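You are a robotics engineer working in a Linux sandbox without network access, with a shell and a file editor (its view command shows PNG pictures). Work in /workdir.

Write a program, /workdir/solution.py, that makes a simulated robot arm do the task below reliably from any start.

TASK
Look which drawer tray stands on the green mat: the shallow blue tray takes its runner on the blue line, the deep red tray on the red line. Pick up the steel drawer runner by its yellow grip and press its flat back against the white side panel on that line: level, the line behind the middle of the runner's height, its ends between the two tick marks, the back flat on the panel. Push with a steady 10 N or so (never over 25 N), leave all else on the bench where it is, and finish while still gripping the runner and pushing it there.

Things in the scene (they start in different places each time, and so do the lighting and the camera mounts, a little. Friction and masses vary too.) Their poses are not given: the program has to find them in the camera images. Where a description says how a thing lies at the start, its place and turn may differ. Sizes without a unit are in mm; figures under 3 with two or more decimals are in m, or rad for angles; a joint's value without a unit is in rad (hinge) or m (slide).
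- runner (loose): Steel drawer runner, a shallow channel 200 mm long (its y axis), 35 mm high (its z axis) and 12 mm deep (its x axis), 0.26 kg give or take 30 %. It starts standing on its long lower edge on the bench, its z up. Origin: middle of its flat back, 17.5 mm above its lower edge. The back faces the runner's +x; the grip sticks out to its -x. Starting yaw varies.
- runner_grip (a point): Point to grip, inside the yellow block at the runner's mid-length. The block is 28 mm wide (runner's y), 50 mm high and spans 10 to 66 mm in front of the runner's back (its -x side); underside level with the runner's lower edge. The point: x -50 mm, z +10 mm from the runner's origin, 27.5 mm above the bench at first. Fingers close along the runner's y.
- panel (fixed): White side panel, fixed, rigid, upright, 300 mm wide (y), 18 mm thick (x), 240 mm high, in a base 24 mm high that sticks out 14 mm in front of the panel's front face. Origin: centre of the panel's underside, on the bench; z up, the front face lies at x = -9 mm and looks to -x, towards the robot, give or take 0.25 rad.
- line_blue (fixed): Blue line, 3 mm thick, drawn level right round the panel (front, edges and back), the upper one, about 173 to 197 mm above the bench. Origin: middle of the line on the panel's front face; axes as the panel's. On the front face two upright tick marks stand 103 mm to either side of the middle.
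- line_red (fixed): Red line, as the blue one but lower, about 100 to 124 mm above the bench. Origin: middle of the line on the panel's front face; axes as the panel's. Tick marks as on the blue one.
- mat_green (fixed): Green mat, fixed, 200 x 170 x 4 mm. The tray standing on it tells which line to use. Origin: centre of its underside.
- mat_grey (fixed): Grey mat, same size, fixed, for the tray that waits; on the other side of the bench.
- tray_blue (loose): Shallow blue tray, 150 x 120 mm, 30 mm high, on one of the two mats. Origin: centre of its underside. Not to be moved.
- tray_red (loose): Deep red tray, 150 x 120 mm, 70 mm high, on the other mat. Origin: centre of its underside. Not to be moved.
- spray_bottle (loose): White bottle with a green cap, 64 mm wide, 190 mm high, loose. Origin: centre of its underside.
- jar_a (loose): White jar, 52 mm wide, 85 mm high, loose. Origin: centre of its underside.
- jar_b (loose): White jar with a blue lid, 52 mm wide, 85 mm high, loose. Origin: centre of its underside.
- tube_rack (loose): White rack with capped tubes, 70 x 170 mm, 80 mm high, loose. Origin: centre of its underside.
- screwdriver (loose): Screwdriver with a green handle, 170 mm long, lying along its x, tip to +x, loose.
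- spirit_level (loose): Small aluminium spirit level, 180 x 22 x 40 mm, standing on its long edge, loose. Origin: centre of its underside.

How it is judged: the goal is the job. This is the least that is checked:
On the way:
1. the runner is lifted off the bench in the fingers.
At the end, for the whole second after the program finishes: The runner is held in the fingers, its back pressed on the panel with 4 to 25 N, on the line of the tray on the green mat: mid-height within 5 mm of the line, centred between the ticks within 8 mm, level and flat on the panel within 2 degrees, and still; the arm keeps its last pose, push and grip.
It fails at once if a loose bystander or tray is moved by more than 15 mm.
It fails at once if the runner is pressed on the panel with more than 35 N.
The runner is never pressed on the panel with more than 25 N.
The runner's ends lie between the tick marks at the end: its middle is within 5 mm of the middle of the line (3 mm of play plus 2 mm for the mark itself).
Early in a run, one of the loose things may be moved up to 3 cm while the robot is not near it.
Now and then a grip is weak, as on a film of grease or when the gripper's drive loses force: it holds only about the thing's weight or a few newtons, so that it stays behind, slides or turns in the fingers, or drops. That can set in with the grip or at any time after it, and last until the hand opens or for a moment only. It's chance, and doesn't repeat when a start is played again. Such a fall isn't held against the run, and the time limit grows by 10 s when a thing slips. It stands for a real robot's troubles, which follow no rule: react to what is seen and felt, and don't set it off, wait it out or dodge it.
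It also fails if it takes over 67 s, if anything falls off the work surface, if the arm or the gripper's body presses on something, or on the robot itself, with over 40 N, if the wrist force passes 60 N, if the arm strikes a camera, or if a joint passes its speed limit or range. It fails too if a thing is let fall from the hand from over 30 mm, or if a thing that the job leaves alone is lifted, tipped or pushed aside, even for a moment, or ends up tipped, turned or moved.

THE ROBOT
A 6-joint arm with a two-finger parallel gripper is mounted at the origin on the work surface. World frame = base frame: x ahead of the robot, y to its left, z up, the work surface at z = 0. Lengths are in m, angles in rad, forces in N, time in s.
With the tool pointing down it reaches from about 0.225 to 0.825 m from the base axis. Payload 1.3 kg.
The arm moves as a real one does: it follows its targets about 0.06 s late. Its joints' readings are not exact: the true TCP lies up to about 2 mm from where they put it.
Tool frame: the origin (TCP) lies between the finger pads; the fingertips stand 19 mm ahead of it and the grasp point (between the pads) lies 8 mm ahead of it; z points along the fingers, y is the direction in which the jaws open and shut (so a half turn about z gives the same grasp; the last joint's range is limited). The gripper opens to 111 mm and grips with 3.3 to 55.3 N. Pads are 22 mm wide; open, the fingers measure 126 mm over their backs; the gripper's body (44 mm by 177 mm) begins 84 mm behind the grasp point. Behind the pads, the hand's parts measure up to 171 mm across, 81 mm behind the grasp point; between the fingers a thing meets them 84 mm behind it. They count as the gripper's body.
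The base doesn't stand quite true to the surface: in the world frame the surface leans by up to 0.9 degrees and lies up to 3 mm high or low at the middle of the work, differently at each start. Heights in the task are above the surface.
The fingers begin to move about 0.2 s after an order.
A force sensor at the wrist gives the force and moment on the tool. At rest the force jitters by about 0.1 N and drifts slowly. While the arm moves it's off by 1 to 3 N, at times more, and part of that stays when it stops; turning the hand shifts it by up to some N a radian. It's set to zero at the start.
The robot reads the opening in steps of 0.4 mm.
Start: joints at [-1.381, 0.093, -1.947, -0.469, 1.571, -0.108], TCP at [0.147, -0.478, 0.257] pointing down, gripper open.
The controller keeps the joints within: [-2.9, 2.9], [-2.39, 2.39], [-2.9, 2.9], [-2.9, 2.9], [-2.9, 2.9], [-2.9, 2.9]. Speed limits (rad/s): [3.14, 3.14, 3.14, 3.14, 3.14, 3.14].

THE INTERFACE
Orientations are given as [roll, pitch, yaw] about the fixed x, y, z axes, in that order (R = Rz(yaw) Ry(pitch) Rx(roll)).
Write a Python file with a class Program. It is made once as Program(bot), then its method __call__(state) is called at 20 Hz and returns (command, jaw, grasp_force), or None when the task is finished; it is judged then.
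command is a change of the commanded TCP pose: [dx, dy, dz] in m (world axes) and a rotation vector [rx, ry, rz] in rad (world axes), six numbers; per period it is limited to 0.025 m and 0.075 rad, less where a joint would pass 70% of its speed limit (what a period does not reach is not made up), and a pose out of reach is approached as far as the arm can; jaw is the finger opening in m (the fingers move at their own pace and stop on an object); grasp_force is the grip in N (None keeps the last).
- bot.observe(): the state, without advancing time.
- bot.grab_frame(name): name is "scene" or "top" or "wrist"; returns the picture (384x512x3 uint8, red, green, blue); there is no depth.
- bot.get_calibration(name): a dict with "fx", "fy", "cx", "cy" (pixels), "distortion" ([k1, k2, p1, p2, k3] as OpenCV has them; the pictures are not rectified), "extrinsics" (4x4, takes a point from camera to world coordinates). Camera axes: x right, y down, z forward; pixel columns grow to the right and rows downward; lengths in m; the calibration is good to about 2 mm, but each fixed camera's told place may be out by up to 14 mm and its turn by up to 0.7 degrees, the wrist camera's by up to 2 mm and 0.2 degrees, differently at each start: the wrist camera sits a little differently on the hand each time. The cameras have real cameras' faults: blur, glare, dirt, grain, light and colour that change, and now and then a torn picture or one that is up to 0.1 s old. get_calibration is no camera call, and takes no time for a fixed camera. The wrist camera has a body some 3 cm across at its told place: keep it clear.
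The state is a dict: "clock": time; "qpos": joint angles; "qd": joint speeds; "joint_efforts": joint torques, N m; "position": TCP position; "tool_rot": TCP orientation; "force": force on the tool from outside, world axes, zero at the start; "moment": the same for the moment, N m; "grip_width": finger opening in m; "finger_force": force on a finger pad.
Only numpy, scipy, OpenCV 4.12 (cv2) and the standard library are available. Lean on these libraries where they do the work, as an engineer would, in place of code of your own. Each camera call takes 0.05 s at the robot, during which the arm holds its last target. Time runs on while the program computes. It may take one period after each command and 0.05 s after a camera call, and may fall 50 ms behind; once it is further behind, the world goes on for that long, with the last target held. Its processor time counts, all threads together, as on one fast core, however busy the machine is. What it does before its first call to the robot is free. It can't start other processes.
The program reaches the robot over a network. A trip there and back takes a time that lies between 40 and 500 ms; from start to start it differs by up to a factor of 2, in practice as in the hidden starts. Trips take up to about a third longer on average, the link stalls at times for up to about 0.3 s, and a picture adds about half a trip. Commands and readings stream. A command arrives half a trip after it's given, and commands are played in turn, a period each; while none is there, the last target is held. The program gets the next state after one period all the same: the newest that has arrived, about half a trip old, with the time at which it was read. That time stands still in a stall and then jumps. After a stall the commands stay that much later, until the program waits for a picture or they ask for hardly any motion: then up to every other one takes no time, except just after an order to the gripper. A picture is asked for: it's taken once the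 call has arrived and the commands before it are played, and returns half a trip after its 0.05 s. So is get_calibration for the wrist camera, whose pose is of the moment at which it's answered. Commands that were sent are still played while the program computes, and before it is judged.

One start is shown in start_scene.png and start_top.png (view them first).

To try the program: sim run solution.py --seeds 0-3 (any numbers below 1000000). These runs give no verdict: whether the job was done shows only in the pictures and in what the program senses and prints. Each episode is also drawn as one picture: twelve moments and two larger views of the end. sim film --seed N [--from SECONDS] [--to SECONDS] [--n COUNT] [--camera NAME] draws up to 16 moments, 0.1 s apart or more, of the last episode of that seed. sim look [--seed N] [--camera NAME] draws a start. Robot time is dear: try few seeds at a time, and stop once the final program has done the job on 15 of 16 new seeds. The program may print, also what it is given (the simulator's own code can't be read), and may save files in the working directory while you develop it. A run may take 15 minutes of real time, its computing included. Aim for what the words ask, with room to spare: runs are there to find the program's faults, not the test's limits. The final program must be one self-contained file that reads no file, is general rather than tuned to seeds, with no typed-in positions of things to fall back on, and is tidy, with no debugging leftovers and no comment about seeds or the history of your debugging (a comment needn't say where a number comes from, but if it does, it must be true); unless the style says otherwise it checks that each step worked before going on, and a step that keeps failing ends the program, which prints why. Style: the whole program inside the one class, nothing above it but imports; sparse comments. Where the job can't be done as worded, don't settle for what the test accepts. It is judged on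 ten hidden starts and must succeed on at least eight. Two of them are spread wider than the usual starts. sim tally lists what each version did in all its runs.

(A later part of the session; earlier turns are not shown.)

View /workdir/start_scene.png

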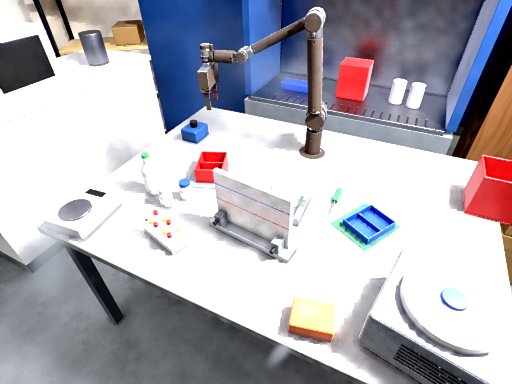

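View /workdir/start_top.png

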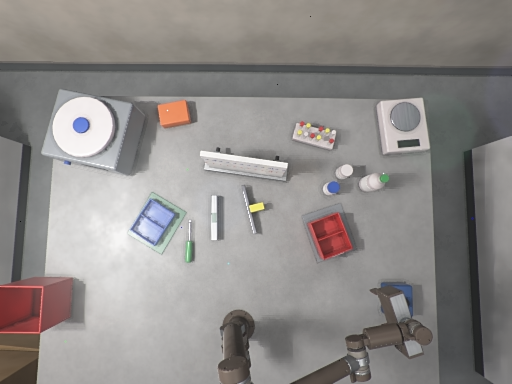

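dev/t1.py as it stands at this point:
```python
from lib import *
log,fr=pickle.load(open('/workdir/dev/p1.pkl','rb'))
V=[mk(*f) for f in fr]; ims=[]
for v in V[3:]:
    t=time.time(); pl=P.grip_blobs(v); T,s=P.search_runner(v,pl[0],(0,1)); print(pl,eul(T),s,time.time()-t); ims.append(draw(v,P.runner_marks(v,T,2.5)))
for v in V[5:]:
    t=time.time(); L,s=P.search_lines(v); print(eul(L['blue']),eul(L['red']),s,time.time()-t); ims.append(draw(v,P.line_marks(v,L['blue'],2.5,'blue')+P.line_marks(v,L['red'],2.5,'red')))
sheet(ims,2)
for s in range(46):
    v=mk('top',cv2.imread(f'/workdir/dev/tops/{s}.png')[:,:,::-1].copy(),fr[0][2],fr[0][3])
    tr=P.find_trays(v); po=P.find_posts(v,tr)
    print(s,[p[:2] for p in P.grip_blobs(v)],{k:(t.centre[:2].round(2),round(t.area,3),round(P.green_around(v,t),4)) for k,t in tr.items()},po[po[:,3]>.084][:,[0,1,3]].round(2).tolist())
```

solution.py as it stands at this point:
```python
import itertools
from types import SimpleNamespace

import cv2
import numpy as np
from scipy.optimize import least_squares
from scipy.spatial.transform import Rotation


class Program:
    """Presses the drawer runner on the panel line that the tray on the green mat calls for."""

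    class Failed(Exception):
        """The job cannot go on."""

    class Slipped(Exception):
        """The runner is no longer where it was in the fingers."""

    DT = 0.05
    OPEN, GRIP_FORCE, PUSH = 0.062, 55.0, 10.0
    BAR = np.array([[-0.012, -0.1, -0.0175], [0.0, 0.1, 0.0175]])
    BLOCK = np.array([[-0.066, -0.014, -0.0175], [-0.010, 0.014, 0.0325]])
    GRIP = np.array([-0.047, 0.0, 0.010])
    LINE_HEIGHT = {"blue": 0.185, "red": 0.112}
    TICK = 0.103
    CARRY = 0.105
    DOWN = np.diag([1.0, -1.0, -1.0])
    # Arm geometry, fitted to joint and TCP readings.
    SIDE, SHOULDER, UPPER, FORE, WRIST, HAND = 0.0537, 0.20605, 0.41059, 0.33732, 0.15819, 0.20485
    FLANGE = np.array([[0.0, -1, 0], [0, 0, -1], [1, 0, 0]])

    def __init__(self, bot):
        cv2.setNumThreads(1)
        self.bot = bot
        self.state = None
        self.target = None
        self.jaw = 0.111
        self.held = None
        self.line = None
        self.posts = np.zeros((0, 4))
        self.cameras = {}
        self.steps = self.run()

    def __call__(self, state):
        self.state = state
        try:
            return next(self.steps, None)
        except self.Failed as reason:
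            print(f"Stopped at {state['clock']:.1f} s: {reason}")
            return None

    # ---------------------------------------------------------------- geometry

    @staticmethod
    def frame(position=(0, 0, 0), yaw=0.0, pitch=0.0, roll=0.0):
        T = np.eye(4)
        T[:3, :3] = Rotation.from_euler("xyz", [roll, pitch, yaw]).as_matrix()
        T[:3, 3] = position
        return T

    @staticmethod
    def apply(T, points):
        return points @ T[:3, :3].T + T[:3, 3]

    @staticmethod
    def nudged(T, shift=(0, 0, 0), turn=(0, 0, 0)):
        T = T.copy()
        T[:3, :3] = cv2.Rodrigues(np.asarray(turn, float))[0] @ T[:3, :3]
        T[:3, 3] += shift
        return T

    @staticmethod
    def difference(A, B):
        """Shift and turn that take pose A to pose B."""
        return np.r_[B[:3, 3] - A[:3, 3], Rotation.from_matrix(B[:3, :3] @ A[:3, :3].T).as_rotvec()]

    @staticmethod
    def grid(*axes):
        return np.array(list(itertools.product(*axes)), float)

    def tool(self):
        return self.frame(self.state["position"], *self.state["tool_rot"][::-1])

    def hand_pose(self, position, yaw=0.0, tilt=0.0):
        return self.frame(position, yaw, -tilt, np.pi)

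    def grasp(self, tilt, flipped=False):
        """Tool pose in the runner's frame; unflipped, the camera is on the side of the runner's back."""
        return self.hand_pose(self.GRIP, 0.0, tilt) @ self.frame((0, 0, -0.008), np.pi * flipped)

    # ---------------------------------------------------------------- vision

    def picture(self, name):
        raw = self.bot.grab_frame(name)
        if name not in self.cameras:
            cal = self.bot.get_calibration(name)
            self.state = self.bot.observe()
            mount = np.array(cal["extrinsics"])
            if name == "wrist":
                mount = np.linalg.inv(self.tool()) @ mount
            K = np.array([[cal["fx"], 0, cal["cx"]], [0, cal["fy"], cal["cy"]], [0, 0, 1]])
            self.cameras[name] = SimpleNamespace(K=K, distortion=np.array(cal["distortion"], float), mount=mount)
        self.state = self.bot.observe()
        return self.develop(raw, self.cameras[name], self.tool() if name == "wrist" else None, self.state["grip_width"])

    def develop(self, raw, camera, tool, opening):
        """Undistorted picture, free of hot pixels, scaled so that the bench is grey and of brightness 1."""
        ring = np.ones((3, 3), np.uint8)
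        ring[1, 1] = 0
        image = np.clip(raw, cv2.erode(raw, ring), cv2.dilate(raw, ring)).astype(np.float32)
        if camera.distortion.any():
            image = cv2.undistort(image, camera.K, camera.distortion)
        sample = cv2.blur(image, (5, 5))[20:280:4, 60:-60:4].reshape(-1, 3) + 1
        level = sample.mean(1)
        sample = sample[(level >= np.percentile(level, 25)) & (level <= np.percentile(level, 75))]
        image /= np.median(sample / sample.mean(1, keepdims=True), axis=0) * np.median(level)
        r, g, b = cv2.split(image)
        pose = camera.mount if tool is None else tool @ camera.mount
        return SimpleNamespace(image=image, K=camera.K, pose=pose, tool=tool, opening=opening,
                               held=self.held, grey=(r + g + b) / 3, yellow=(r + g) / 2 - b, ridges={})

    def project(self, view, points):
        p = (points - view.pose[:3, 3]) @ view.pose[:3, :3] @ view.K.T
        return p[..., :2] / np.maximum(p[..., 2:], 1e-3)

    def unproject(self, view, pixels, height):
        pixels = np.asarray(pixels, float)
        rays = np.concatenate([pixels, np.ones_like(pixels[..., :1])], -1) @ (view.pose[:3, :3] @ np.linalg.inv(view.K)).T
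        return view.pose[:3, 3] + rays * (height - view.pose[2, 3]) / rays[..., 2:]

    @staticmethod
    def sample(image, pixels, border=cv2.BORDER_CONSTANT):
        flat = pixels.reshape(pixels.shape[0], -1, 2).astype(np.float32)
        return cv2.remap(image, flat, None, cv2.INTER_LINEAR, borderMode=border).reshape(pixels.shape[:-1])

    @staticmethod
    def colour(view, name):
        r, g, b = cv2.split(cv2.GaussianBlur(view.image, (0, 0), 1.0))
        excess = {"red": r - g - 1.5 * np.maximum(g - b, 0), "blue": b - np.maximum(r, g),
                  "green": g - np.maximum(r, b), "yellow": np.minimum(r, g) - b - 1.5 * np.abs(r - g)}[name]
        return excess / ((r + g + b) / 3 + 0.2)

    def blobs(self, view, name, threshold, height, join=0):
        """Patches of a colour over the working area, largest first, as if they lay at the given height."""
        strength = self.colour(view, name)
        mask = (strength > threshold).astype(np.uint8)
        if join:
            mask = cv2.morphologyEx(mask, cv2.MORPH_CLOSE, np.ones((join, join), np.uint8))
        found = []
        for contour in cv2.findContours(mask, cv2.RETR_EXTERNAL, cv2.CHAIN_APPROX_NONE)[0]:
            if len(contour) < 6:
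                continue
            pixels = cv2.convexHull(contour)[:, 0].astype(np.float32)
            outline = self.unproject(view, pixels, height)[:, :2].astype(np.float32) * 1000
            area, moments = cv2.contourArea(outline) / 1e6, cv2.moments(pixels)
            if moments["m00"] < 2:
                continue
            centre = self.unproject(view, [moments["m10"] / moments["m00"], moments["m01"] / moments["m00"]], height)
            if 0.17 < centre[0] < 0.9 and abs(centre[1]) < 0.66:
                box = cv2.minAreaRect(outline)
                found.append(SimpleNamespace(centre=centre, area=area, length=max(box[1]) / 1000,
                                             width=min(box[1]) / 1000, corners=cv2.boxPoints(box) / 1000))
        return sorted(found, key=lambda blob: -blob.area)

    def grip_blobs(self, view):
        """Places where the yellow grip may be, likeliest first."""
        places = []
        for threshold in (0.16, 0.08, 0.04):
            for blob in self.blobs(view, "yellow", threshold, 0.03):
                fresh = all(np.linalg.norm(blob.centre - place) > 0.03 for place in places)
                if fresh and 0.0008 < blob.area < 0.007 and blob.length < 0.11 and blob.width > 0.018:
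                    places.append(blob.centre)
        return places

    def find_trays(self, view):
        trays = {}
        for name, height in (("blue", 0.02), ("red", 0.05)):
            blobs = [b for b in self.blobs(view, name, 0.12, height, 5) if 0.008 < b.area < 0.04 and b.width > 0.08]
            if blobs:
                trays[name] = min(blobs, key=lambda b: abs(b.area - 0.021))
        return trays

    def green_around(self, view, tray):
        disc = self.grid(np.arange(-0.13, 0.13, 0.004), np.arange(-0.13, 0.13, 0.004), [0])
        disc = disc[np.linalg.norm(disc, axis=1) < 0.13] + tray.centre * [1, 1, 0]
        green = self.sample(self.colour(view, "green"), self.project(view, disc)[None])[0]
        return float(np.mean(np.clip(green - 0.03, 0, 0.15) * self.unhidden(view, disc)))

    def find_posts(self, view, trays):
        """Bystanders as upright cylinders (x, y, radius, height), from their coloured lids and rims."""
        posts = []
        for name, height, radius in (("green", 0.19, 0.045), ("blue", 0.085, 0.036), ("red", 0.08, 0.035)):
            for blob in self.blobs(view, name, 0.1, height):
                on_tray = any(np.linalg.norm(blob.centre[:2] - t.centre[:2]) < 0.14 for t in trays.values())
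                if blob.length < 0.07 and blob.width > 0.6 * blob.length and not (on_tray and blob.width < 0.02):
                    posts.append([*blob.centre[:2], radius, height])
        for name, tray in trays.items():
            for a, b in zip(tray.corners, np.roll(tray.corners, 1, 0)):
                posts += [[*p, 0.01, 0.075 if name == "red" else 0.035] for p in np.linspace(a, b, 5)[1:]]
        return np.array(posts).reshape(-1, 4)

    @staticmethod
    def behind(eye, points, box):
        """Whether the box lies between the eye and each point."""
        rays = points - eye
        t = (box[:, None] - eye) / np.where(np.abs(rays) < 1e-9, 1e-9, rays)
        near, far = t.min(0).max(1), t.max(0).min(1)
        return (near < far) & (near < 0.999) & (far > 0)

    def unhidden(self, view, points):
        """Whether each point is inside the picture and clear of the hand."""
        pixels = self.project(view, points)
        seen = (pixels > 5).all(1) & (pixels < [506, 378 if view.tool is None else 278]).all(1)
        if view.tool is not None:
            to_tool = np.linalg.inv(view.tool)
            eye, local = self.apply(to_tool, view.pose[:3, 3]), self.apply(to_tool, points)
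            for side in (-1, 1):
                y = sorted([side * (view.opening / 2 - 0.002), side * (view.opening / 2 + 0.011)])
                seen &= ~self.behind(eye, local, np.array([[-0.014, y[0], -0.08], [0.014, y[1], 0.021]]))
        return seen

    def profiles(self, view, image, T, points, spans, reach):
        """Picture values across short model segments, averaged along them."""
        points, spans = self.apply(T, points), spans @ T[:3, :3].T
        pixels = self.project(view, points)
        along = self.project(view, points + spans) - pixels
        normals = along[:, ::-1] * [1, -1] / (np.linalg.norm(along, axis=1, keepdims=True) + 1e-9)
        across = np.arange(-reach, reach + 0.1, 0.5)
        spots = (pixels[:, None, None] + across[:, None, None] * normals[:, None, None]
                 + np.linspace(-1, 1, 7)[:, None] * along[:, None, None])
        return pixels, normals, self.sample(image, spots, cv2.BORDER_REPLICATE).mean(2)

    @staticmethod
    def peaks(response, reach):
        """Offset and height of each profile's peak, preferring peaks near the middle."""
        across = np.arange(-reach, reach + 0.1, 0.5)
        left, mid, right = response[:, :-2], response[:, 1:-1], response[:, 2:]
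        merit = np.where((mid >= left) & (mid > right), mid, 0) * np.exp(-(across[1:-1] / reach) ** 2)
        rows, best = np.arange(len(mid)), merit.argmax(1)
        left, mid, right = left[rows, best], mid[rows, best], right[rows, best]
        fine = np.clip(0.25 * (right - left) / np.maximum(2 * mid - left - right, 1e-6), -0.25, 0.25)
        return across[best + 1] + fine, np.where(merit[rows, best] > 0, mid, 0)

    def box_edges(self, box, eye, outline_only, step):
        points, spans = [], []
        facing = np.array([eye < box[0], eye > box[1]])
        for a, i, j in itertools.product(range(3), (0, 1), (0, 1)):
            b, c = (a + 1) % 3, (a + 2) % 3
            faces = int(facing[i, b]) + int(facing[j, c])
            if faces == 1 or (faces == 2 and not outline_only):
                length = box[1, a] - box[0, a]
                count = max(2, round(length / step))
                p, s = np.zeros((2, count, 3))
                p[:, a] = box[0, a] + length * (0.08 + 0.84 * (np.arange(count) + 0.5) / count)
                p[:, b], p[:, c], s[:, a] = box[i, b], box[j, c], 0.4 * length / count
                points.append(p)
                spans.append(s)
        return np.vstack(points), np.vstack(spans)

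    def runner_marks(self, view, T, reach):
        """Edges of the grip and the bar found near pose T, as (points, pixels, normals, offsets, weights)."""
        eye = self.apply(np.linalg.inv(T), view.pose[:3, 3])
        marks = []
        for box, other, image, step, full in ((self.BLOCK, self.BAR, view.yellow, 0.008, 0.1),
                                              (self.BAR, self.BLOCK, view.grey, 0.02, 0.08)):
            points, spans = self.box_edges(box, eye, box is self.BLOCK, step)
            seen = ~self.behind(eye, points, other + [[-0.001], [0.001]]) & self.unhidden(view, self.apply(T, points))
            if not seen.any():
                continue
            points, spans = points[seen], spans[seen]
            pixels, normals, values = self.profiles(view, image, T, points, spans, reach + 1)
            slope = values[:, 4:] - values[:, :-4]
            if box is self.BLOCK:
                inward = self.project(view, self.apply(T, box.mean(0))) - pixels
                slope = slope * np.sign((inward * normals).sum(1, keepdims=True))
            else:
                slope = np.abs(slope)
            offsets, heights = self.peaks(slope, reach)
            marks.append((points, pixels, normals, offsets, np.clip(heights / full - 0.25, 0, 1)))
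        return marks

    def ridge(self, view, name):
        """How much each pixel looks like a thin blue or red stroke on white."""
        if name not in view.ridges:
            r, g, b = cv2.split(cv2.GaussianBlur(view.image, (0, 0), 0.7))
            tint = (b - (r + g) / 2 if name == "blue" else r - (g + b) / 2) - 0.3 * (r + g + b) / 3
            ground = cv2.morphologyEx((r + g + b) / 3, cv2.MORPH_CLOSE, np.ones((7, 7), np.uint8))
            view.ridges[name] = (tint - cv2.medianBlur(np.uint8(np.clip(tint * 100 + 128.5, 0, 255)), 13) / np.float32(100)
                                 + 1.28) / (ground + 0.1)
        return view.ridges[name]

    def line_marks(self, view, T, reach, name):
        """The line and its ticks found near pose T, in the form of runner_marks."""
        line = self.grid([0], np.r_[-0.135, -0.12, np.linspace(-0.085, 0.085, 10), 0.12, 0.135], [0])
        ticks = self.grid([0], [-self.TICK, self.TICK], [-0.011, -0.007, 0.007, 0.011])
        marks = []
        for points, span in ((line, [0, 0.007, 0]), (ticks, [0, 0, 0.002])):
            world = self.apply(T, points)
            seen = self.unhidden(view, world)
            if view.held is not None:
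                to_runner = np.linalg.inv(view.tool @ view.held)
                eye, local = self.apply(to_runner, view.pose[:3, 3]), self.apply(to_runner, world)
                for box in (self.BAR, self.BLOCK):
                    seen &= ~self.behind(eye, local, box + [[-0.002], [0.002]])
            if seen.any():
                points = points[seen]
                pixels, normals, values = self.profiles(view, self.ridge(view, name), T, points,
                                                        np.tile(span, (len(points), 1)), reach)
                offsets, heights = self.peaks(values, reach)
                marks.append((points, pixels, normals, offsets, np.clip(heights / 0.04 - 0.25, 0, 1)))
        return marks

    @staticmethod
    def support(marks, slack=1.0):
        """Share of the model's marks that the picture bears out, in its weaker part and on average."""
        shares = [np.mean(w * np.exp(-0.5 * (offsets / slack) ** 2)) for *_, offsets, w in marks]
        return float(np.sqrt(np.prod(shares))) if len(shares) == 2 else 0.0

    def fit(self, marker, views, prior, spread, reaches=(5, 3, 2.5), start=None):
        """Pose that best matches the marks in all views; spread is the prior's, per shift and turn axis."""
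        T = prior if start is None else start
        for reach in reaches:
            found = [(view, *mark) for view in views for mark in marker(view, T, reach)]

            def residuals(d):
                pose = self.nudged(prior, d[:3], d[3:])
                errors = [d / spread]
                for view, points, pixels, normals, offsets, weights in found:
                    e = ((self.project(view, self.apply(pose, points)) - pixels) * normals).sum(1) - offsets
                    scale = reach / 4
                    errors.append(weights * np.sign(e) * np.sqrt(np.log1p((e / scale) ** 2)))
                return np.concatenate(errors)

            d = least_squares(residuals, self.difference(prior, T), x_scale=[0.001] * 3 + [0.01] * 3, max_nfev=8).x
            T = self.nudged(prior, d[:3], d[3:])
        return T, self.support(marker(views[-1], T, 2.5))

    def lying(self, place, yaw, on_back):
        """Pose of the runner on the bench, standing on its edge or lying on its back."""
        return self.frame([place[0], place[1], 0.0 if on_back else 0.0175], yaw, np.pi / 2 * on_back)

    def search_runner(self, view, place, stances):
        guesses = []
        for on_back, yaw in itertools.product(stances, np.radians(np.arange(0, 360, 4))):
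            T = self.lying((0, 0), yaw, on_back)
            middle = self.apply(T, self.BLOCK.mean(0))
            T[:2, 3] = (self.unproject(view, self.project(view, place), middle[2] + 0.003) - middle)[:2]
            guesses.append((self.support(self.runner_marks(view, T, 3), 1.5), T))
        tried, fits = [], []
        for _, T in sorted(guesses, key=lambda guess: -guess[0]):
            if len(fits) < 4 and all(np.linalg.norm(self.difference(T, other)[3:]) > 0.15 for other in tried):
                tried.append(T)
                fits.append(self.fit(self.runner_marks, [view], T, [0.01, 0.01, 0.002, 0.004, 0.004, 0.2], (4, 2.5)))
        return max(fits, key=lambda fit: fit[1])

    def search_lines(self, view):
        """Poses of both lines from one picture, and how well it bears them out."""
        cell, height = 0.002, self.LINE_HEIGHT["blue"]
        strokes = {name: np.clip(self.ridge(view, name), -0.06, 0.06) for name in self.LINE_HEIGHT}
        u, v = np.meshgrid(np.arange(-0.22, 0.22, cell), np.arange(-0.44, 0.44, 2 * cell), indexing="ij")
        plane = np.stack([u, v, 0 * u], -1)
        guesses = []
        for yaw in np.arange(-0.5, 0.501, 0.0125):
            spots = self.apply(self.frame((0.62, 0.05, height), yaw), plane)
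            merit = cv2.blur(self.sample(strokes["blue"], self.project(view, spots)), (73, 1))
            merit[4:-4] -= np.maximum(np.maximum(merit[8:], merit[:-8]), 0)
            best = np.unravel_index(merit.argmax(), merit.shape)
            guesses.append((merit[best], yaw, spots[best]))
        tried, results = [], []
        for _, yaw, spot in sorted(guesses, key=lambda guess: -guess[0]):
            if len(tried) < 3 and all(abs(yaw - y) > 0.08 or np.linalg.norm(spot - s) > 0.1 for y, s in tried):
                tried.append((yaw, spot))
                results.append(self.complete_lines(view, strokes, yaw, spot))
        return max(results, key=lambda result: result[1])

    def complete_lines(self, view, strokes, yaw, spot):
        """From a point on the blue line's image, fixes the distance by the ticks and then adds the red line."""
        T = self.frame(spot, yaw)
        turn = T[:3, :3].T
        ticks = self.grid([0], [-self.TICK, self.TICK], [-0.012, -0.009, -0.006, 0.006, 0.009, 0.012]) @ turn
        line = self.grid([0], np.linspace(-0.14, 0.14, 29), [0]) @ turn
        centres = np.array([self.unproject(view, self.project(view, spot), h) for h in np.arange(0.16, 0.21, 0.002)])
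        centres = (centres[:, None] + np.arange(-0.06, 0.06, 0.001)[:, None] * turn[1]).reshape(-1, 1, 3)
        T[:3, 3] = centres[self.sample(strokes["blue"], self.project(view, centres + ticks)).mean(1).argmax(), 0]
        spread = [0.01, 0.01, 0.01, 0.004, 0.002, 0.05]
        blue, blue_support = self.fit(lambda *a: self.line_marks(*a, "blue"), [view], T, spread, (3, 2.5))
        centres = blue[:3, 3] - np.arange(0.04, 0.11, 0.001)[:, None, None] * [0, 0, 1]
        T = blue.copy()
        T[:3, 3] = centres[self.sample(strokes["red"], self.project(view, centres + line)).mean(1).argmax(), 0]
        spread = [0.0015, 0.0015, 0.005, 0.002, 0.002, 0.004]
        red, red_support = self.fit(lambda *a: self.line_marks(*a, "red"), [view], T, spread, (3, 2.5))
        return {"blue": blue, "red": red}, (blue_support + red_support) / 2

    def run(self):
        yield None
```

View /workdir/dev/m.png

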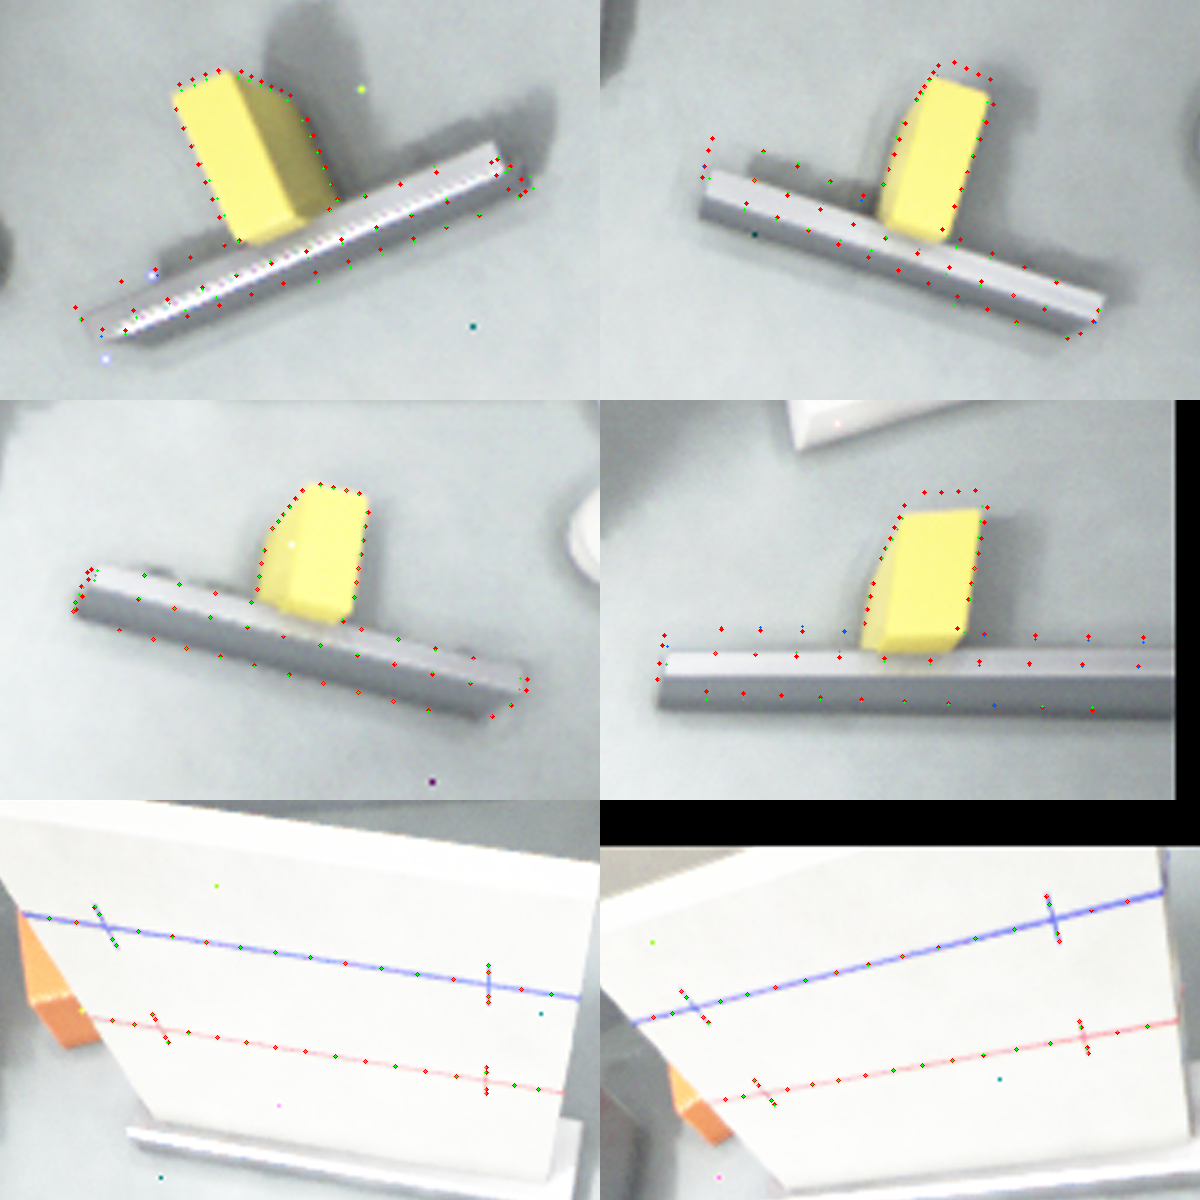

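```bash
cd /workdir; python3 - <<'E'
s=open('solution.py').read()
a=s.index('    def search_runner'); b=s.index('    def search_lines')
s=s[:a]+'''    def centred(self, view, T, reach):
        """Pose T slid along the bench until the grip's outline matches."""
        marks = self.runner_marks(view, T, reach, grip_only=True)
        if not marks:
            return T
        _, _, normals, offsets, weights = marks[0]
        for _ in range(3):
            weighted = normals.T * weights
            shift = np.linalg.solve(weighted @ normals + 0.2 * np.eye(2), weighted @ offsets)
            weights = marks[0][4] / (1 + (normals @ shift - offsets) ** 2)
        middle = self.apply(T, self.BLOCK.mean(0))
        return self.nudged(T, self.unproject(view, self.project(view, middle) + shift, middle[2]) - middle)

    def search_runner(self, view, place, stances):
        guesses = []
        for on_back, yaw in itertools.product(stances, np.radians(np.arange(0, 360, 4))):
            T = self.lying((0, 0), yaw, on_back)
            middle = self.apply(T, self.BLOCK.mean(0))
            T[:2, 3] = (self.unproject(view, self.project(view, place), middle[2] + 0.003) - middle)[:2]
            T = self.centred(view, T, 7)
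            guesses.append((self.support(self.runner_marks(view, T, 3), 1.5), T))
        tried, fits = [], []
        for _, T in sorted(guesses, key=lambda guess: -guess[0]):
            if len(fits) < 5 and all(np.linalg.norm(self.difference(T, other)[3:]) > 0.1 for other in tried):
                tried.append(T)
                fits.append(self.fit(self.runner_marks, [view], T, [0.01, 0.01, 0.002, 0.004, 0.004, 0.2], (3, 2.5)))
        return max(fits, key=lambda fit: fit[1])

'''+s[b:]
s=s.replace("def runner_marks(self, view, T, reach):","def runner_marks(self, view, T, reach, grip_only=False):")
s=s.replace('''        for box, other, image, step, full in ((self.BLOCK, self.BAR, view.yellow, 0.008, 0.1),
                                              (self.BAR, self.BLOCK, view.grey, 0.02, 0.08)):
''','''        parts = [(self.BLOCK, self.BAR, view.yellow, 0.008, 0.1), (self.BAR, self.BLOCK, view.grey, 0.02, 0.08)]
        for box, other, image, step, full in parts[:1] if grip_only else parts:
''')
s=s.replace('''            for blob in self.blobs(view, name, 0.1, height):
                on_tray = any(np.linalg.norm(blob.centre[:2] - t.centre[:2]) < 0.14 for t in trays.values())
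                if blob.length < 0.07 and blob.width > 0.6 * blob.length and not (on_tray and blob.width < 0.02):
''','''            for blob in self.blobs(view, name, 0.1, height):
                if 0.6 * blob.length < blob.width < 0.07 and blob.width > least:
''').replace('''for name, height, radius in (("green", 0.19, 0.045), ("blue", 0.085, 0.036), ("red", 0.08, 0.035)):''','''lids = (("green", 0.016, 0.045, 0.19), ("blue", 0.025, 0.036, 0.085), ("red", 0.01, 0.035, 0.08))
        for name, least, radius, height in lids:''')
s=s.replace('''            blobs = [b for b in self.blobs(view, name, 0.12, height, 5) if 0.008 < b.area < 0.04 and b.width > 0.08]
            if blobs:
                trays[name] = min(blobs, key=lambda b: abs(b.area - 0.021))
''','''            for threshold in (0.12, 0.06, 0.03):
                blobs = [b for b in self.blobs(view, name, threshold, height, 3) if 0.012 < b.area < 0.036 and b.width > 0.1]
                if blobs:
                    trays[name] = min(blobs, key=lambda b: abs(b.area - 0.021))
                    break
''')
open('solution.py','w').write(s)
E
cd dev; python3 t1.py | cut -c1-250
```

```text
[array([ 0.5864, -0.204 ,  0.03  ])] [ 544.46 -191.25   18.22   -0.09   -0.05  160.94] 0.840044165296782 0.3244602680206299
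[array([ 0.5829, -0.2249,  0.03  ])] [ 542.3  -209.65   16.17   -0.01   -0.15  160.68] 0.9377143802710314 0.3175947666168213
[array([ 0.5817, -0.2203,  0.03  ])] [ 541.36 -205.48   15.53   -0.01   -0.06  160.78] 0.9288801466515278 0.31856250762939453
[array([ 0.583 , -0.2215,  0.03  ])] [ 541.61 -206.     14.82    0.01   -0.04  161.06] 0.958375401951685 0.35124707221984863
[682.32  94.43 192.61   0.01   0.   -15.08] [682.36  95.78 125.    -0.01   0.   -15.01] 0.9798659573846898 0.338254451751709
[680.14  93.26 193.78   0.01   0.   -15.18] [679.96  94.58 126.62  -0.01   0.   -15.1 ] 0.9700966558721673 0.23992228507995605
0 [array([ 0.5887, -0.2069])] {'blue': (array([ 0.35, -0.49]), 0.022, 0.0), 'red': (array([0.44, 0.44]), 0.023, 0.0023)} [[0.61, -0.51, 0.19], [0.81, 0.65, 0.08], [0.6, -0.39, 0.08]]
1 [array([ 0.3966, -0.2088]), array([ 0.7663, -0.362 ]), array([ 0.7773, -0.2768])] {'blue': (array([ 0.37, -0.48]), 0.021, 0.0), 'red': (array([0.37, 0.42]), 0.023, 0.0161)} [[0.51, -0.64, 0.19], [0.79, 0.62, 0.08], [0.53, -0.38, 0.08]]
2 [array([ 0.5238, -0.0903])] {'blue': (array([ 0.35, -0.47]), 0.021, 0.0), 'red': (array([0.46, 0.46]), 0.023, 0.0078)} [[0.57, -0.53, 0.19], [0.82, 0.63, 0.08], [0.57, -0.39, 0.08]]
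3 [array([ 0.5096, -0.0202]), array([ 0.7852, -0.3664]), array([ 0.6152, -0.5547]), array([ 0.699 , -0.5228]), array([ 0.7636, -0.2645]), array([0.8278, 0.599 ]), array([ 0.8026, -0.3055])] {'blue': (array([0.5 , 0.47]), 0.02, 0.0146), 'red': (array(
4 [array([0.5631, 0.0021])] {'blue': (array([ 0.45, -0.46]), 0.021, 0.0), 'red': (array([0.42, 0.45]), 0.023, 0.0156)} [[0.62, -0.65, 0.19], [0.8, 0.59, 0.08], [0.62, -0.38, 0.08]]
5 [array([ 0.5182, -0.1727]), array([0.4385, 0.1113])] {'blue': (array([0.48, 0.36]), 0.02, 0.0124), 'red': (array([ 0.37, -0.44]), 0.023, 0.0)} [[0.61, -0.53, 0.19], [0.81, 0.64, 0.08], [0.56, -0.37, 0.08]]
6 [array([ 0.4711, -0.0323])] {'blue': (array([0.42, 0.49]), 0.021, 0.0124), 'red': (array([ 0.3 , -0.38]), 0.023, 0.0)} [[0.53, -0.52, 0.19], [0.81, 0.64, 0.08], [0.6, -0.44, 0.08]]
7 [array([ 0.4839, -0.2414])] {'blue': (array([0.47, 0.39]), 0.021, 0.0133), 'red': (array([ 0.3 , -0.42]), 0.024, 0.0)} [[0.54, -0.52, 0.19], [0.82, 0.6, 0.08], [0.55, -0.32, 0.08]]
8 [array([ 0.4539, -0.1926])] {'blue': (array([ 0.39, -0.47]), 0.02, 0.0), 'red': (array([0.41, 0.44]), 0.023, 0.0075)} [[0.54, -0.47, 0.19], [0.83, 0.64, 0.08], [0.54, -0.35, 0.08]]
9 [array([ 0.5119, -0.0894]), array([0.8504, 0.2783])] {'blue': (array([ 0.38, -0.47]), 0.021, 0.0), 'red': (array([0.38, 0.43]), 0.02, 0.0002)} [[0.57, -0.52, 0.19], [0.79, 0.62, 0.08], [0.58, -0.38, 0.08]]
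10 [array([ 0.5462, -0.0362])] {'blue': (array([0.41, 0.41]), 0.02, 0.0099), 'red': (array([ 0.46, -0.4 ]), 0.023, 0.0)} [[0.61, -0.5, 0.19], [0.85, 0.63, 0.08], [0.61, -0.41, 0.08]]
11 [array([ 0.5682, -0.1727])] {'blue': (array([0.48, 0.33]), 0.02, 0.0021), 'red': (array([ 0.39, -0.44]), 0.016, 0.0)} [[0.6, -0.56, 0.19], [0.79, 0.6, 0.08], [0.6, -0.4, 0.08]]
12 [array([ 0.4731, -0.1818])] {'blue': (array([ 0.37, -0.45]), 0.02, 0.0), 'red': (array([0.39, 0.47]), 0.024, 0.0191)} [[0.56, -0.51, 0.19], [0.82, 0.64, 0.08], [0.53, -0.37, 0.08]]
13 [array([ 0.5525, -0.053 ])] {'blue': (array([0.39, 0.34]), 0.019, 0.0043), 'red': (array([ 0.35, -0.39]), 0.023, 0.0)} [[0.62, -0.56, 0.19], [0.81, 0.62, 0.08], [0.61, -0.41, 0.08]]
14 [array([ 0.5276, -0.0965])] {'blue': (array([0.45, 0.38]), 0.021, 0.0072), 'red': (array([ 0.35, -0.39]), 0.023, 0.0)} [[0.58, -0.54, 0.19], [0.84, 0.64, 0.08], [0.57, -0.42, 0.08]]
15 [array([ 0.6104, -0.0731])] {'blue': (array([0.43, 0.28]), 0.021, 0.0084), 'red': (array([ 0.45, -0.43]), 0.023, 0.0)} [[0.83, 0.6, 0.08], [0.63, -0.31, 0.08]]
16 [array([ 0.4813, -0.0486])] {'blue': (array([0.37, 0.33]), 0.02, 0.0133), 'red': (array([ 0.38, -0.45]), 0.023, 0.0)} [[0.56, -0.53, 0.19], [0.77, 0.6, 0.08], [0.57, -0.42, 0.08]]
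17 [array([ 0.4469, -0.0596])] {'blue': (array([0.42, 0.45]), 0.021, 0.0019), 'red': (array([ 0.29, -0.38]), 0.022, 0.0)} [[0.54, -0.55, 0.19], [0.83, 0.61, 0.08], [0.58, -0.46, 0.08]]
18 [array([ 0.5256, -0.048 ])] {'blue': (array([0.5 , 0.45]), 0.02, 0.0108), 'red': (array([ 0.39, -0.48]), 0.023, 0.0)} [[0.6, -0.52, 0.19], [0.84, 0.59, 0.08], [0.58, -0.39, 0.08]]
19 [array([ 0.4678, -0.0028])] {'blue': (array([0.43, 0.43]), 0.021, 0.0113), 'red': (array([ 0.37, -0.38]), 0.022, 0.0)} [[0.56, -0.49, 0.19], [0.8, 0.64, 0.08], [0.56, -0.36, 0.08]]
20 [array([ 0.4904, -0.2596]), array([ 0.7687, -0.2506]), array([ 0.7749, -0.3314]), array([0.8905, 0.612 ]), array([0.3942, 0.0968]), array([ 0.7125, -0.4319])] {'blue': (array([ 0.4 , -0.46]), 0.02, 0.0), 'red': (array([0.45, 0.41]), 0.023, 0.0115)
21 [array([ 0.4189, -0.1561])] {'blue': (array([ 0.36, -0.46]), 0.02, 0.0), 'red': (array([0.34, 0.43]), 0.023, 0.0186)} [[0.53, -0.52, 0.19], [0.55, -0.4, 0.08]]
22 [array([ 0.4967, -0.13  ]), array([0.8816, 0.2524])] {'blue': (array([0.44, 0.35]), 0.021, 0.0148), 'red': (array([ 0.37, -0.5 ]), 0.024, 0.0)} [[0.61, -0.59, 0.19], [0.8, 0.62, 0.08], [0.59, -0.47, 0.08]]
23 [array([ 0.4835, -0.1437])] {'blue': (array([0.44, 0.32]), 0.02, 0.0166), 'red': (array([ 0.34, -0.4 ]), 0.022, 0.0)} [[0.6, -0.53, 0.19], [0.84, 0.61, 0.08], [0.57, -0.38, 0.08]]
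24 [array([ 0.5866, -0.2323])] {'blue': (array([0.29, 0.33]), 0.02, 0.015), 'red': (array([ 0.3 , -0.38]), 0.024, 0.0)} [[0.6, -0.6, 0.19], [0.82, 0.6, 0.08], [0.6, -0.47, 0.08]]
25 [array([ 0.5681, -0.0389])] {'blue': (array([ 0.39, -0.5 ]), 0.021, 0.0), 'red': (array([0.42, 0.43]), 0.023, 0.0124)} [[0.62, -0.54, 0.19], [0.8, 0.62, 0.08], [0.61, -0.39, 0.08]]
26 [array([ 0.5826, -0.1813])] {'blue': (array([0.5 , 0.39]), 0.02, 0.0136), 'red': (array([ 0.4 , -0.43]), 0.022, 0.0)} [[0.62, -0.51, 0.19], [0.83, 0.61, 0.08], [0.66, -0.35, 0.08]]
27 [array([0.5888, 0.0012])] {'blue': (array([ 0.41, -0.42]), 0.02, 0.0), 'red': (array([0.46, 0.46]), 0.023, 0.02)} [[0.59, -0.55, 0.19], [0.84, 0.6, 0.08], [0.61, -0.39, 0.08]]
28 [array([ 0.4721, -0.1076])] {'blue': (array([ 0.35, -0.48]), 0.021, 0.0), 'red': (array([0.35, 0.41]), 0.023, 0.015)} [[0.57, -0.54, 0.19], [0.79, 0.6, 0.08], [0.56, -0.39, 0.08]]
29 [array([ 0.5209, -0.1989]), array([ 0.5796, -0.5821])] {'blue': (array([ 0.39, -0.52]), 0.022, 0.0), 'red': (array([0.43, 0.41]), 0.023, 0.0157)} [[0.58, -0.59, 0.19], [0.79, 0.61, 0.08], [0.56, -0.41, 0.08]]
30 [array([ 0.4825, -0.0628])] {'blue': (array([0.38, 0.47]), 0.021, 0.0094), 'red': (array([ 0.31, -0.42]), 0.023, 0.0)} [[0.55, -0.49, 0.19], [0.78, 0.64, 0.08], [0.6, -0.4, 0.08]]
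31 [array([ 0.443 , -0.1201]), array([ 0.6584, -0.038 ])] {'blue': (array([0.43, 0.51]), 0.022, 0.0132), 'red': (array([ 0.41, -0.35]), 0.022, 0.0)} [[0.5, -0.55, 0.19], [0.81, 0.63, 0.08], [0.56, -0.37, 0.08]]
32 [array([ 0.5533, -0.0129])] {'blue': (array([ 0.42, -0.47]), 0.02, 0.0), 'red': (array([0.41, 0.41]), 0.022, 0.0031)} [[0.6, -0.53, 0.19], [0.81, 0.65, 0.08], [0.61, -0.37, 0.08]]
33 [array([ 0.4316, -0.249 ])] {'blue': (array([0.45, 0.38]), 0.021, 0.0081), 'red': (array([ 0.33, -0.42]), 0.024, 0.0)} [[0.6, -0.51, 0.19], [0.85, 0.62, 0.08], [0.6, -0.4, 0.08]]
34 [array([ 0.5221, -0.2128])] {'blue': (array([0.38, 0.41]), 0.021, 0.0116), 'red': (array([ 0.32, -0.43]), 0.023, 0.0)} [[0.6, -0.52, 0.19], [0.82, 0.61, 0.08], [0.57, -0.42, 0.08]]
35 [array([ 0.6078, -0.2219])] {'blue': (array([0.4 , 0.46]), 0.022, 0.0077), 'red': (array([ 0.33, -0.4 ]), 0.023, 0.0)} [[0.58, -0.54, 0.19], [0.79, 0.63, 0.08], [0.61, -0.31, 0.08]]
36 [array([ 0.5478, -0.0031])] {'blue': (array([0.38, 0.42]), 0.021, 0.0087), 'red': (array([ 0.46, -0.37]), 0.023, 0.0)} [[0.59, -0.54, 0.19], [0.64, -0.34, 0.08]]
37 [array([ 0.5386, -0.167 ])] {'blue': (array([ 0.38, -0.51]), 0.022, 0.0), 'red': (array([0.37, 0.39]), 0.026, 0.0)} [[0.6, -0.57, 0.19], [0.57, -0.43, 0.08]]
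38 [array([ 0.6048, -0.163 ]), array([ 0.6952, -0.6218])] {'blue': (array([0.5 , 0.29]), 0.02, 0.0119), 'red': (array([ 0.44, -0.41]), 0.022, 0.0)} [[0.65, -0.58, 0.19], [0.84, 0.6, 0.08], [0.68, -0.32, 0.08]]
39 [array([ 0.4926, -0.1974])] {'blue': (array([0.44, 0.38]), 0.02, 0.0135), 'red': (array([ 0.43, -0.46]), 0.022, 0.0)} [[0.59, -0.5, 0.19], [0.8, 0.63, 0.08], [0.59, -0.36, 0.08]]
40 [array([ 0.4895, -0.1813])] {'blue': (array([ 0.35, -0.51]), 0.022, 0.0), 'red': (array([0.36, 0.41]), 0.022, 0.0017)} [[0.58, -0.57, 0.19], [0.79, 0.6, 0.08], [0.54, -0.43, 0.08]]
41 [array([ 0.6143, -0.0553])] {'blue': (array([ 0.32, -0.41]), 0.021, 0.0), 'red': (array([0.49, 0.47]), 0.024, 0.0086)} [[0.61, -0.51, 0.19], [0.83, 0.64, 0.08], [0.62, -0.38, 0.08]]
42 [array([ 0.5165, -0.0056])] {'blue': (array([ 0.43, -0.53]), 0.02, 0.0), 'red': (array([0.5 , 0.34]), 0.023, 0.0121)} [[0.61, -0.55, 0.19], [0.58, -0.41, 0.08]]
43 [array([ 0.4466, -0.2218])] {'blue': (array([ 0.36, -0.46]), 0.022, 0.0), 'red': (array([0.42, 0.45]), 0.024, 0.01)} [[0.55, -0.56, 0.19], [0.83, 0.64, 0.08], [0.56, -0.37, 0.08]]
44 [array([ 0.5475, -0.1144])] {'blue': (array([ 0.45, -0.48]), 0.021, 0.0), 'red': (array([0.44, 0.42]), 0.022, 0.0029)} [[0.61, -0.56, 0.19], [0.78, 0.63, 0.08], [0.6, -0.38, 0.08]]
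45 [array([ 0.579 , -0.2484])] {'blue': (array([0.47, 0.35]), 0.02, 0.0169), 'red': (array([ 0.36, -0.48]), 0.025, 0.0)} [[0.6, -0.58, 0.19], [0.82, 0.62, 0.08], [0.61, -0.39, 0.08]]
```

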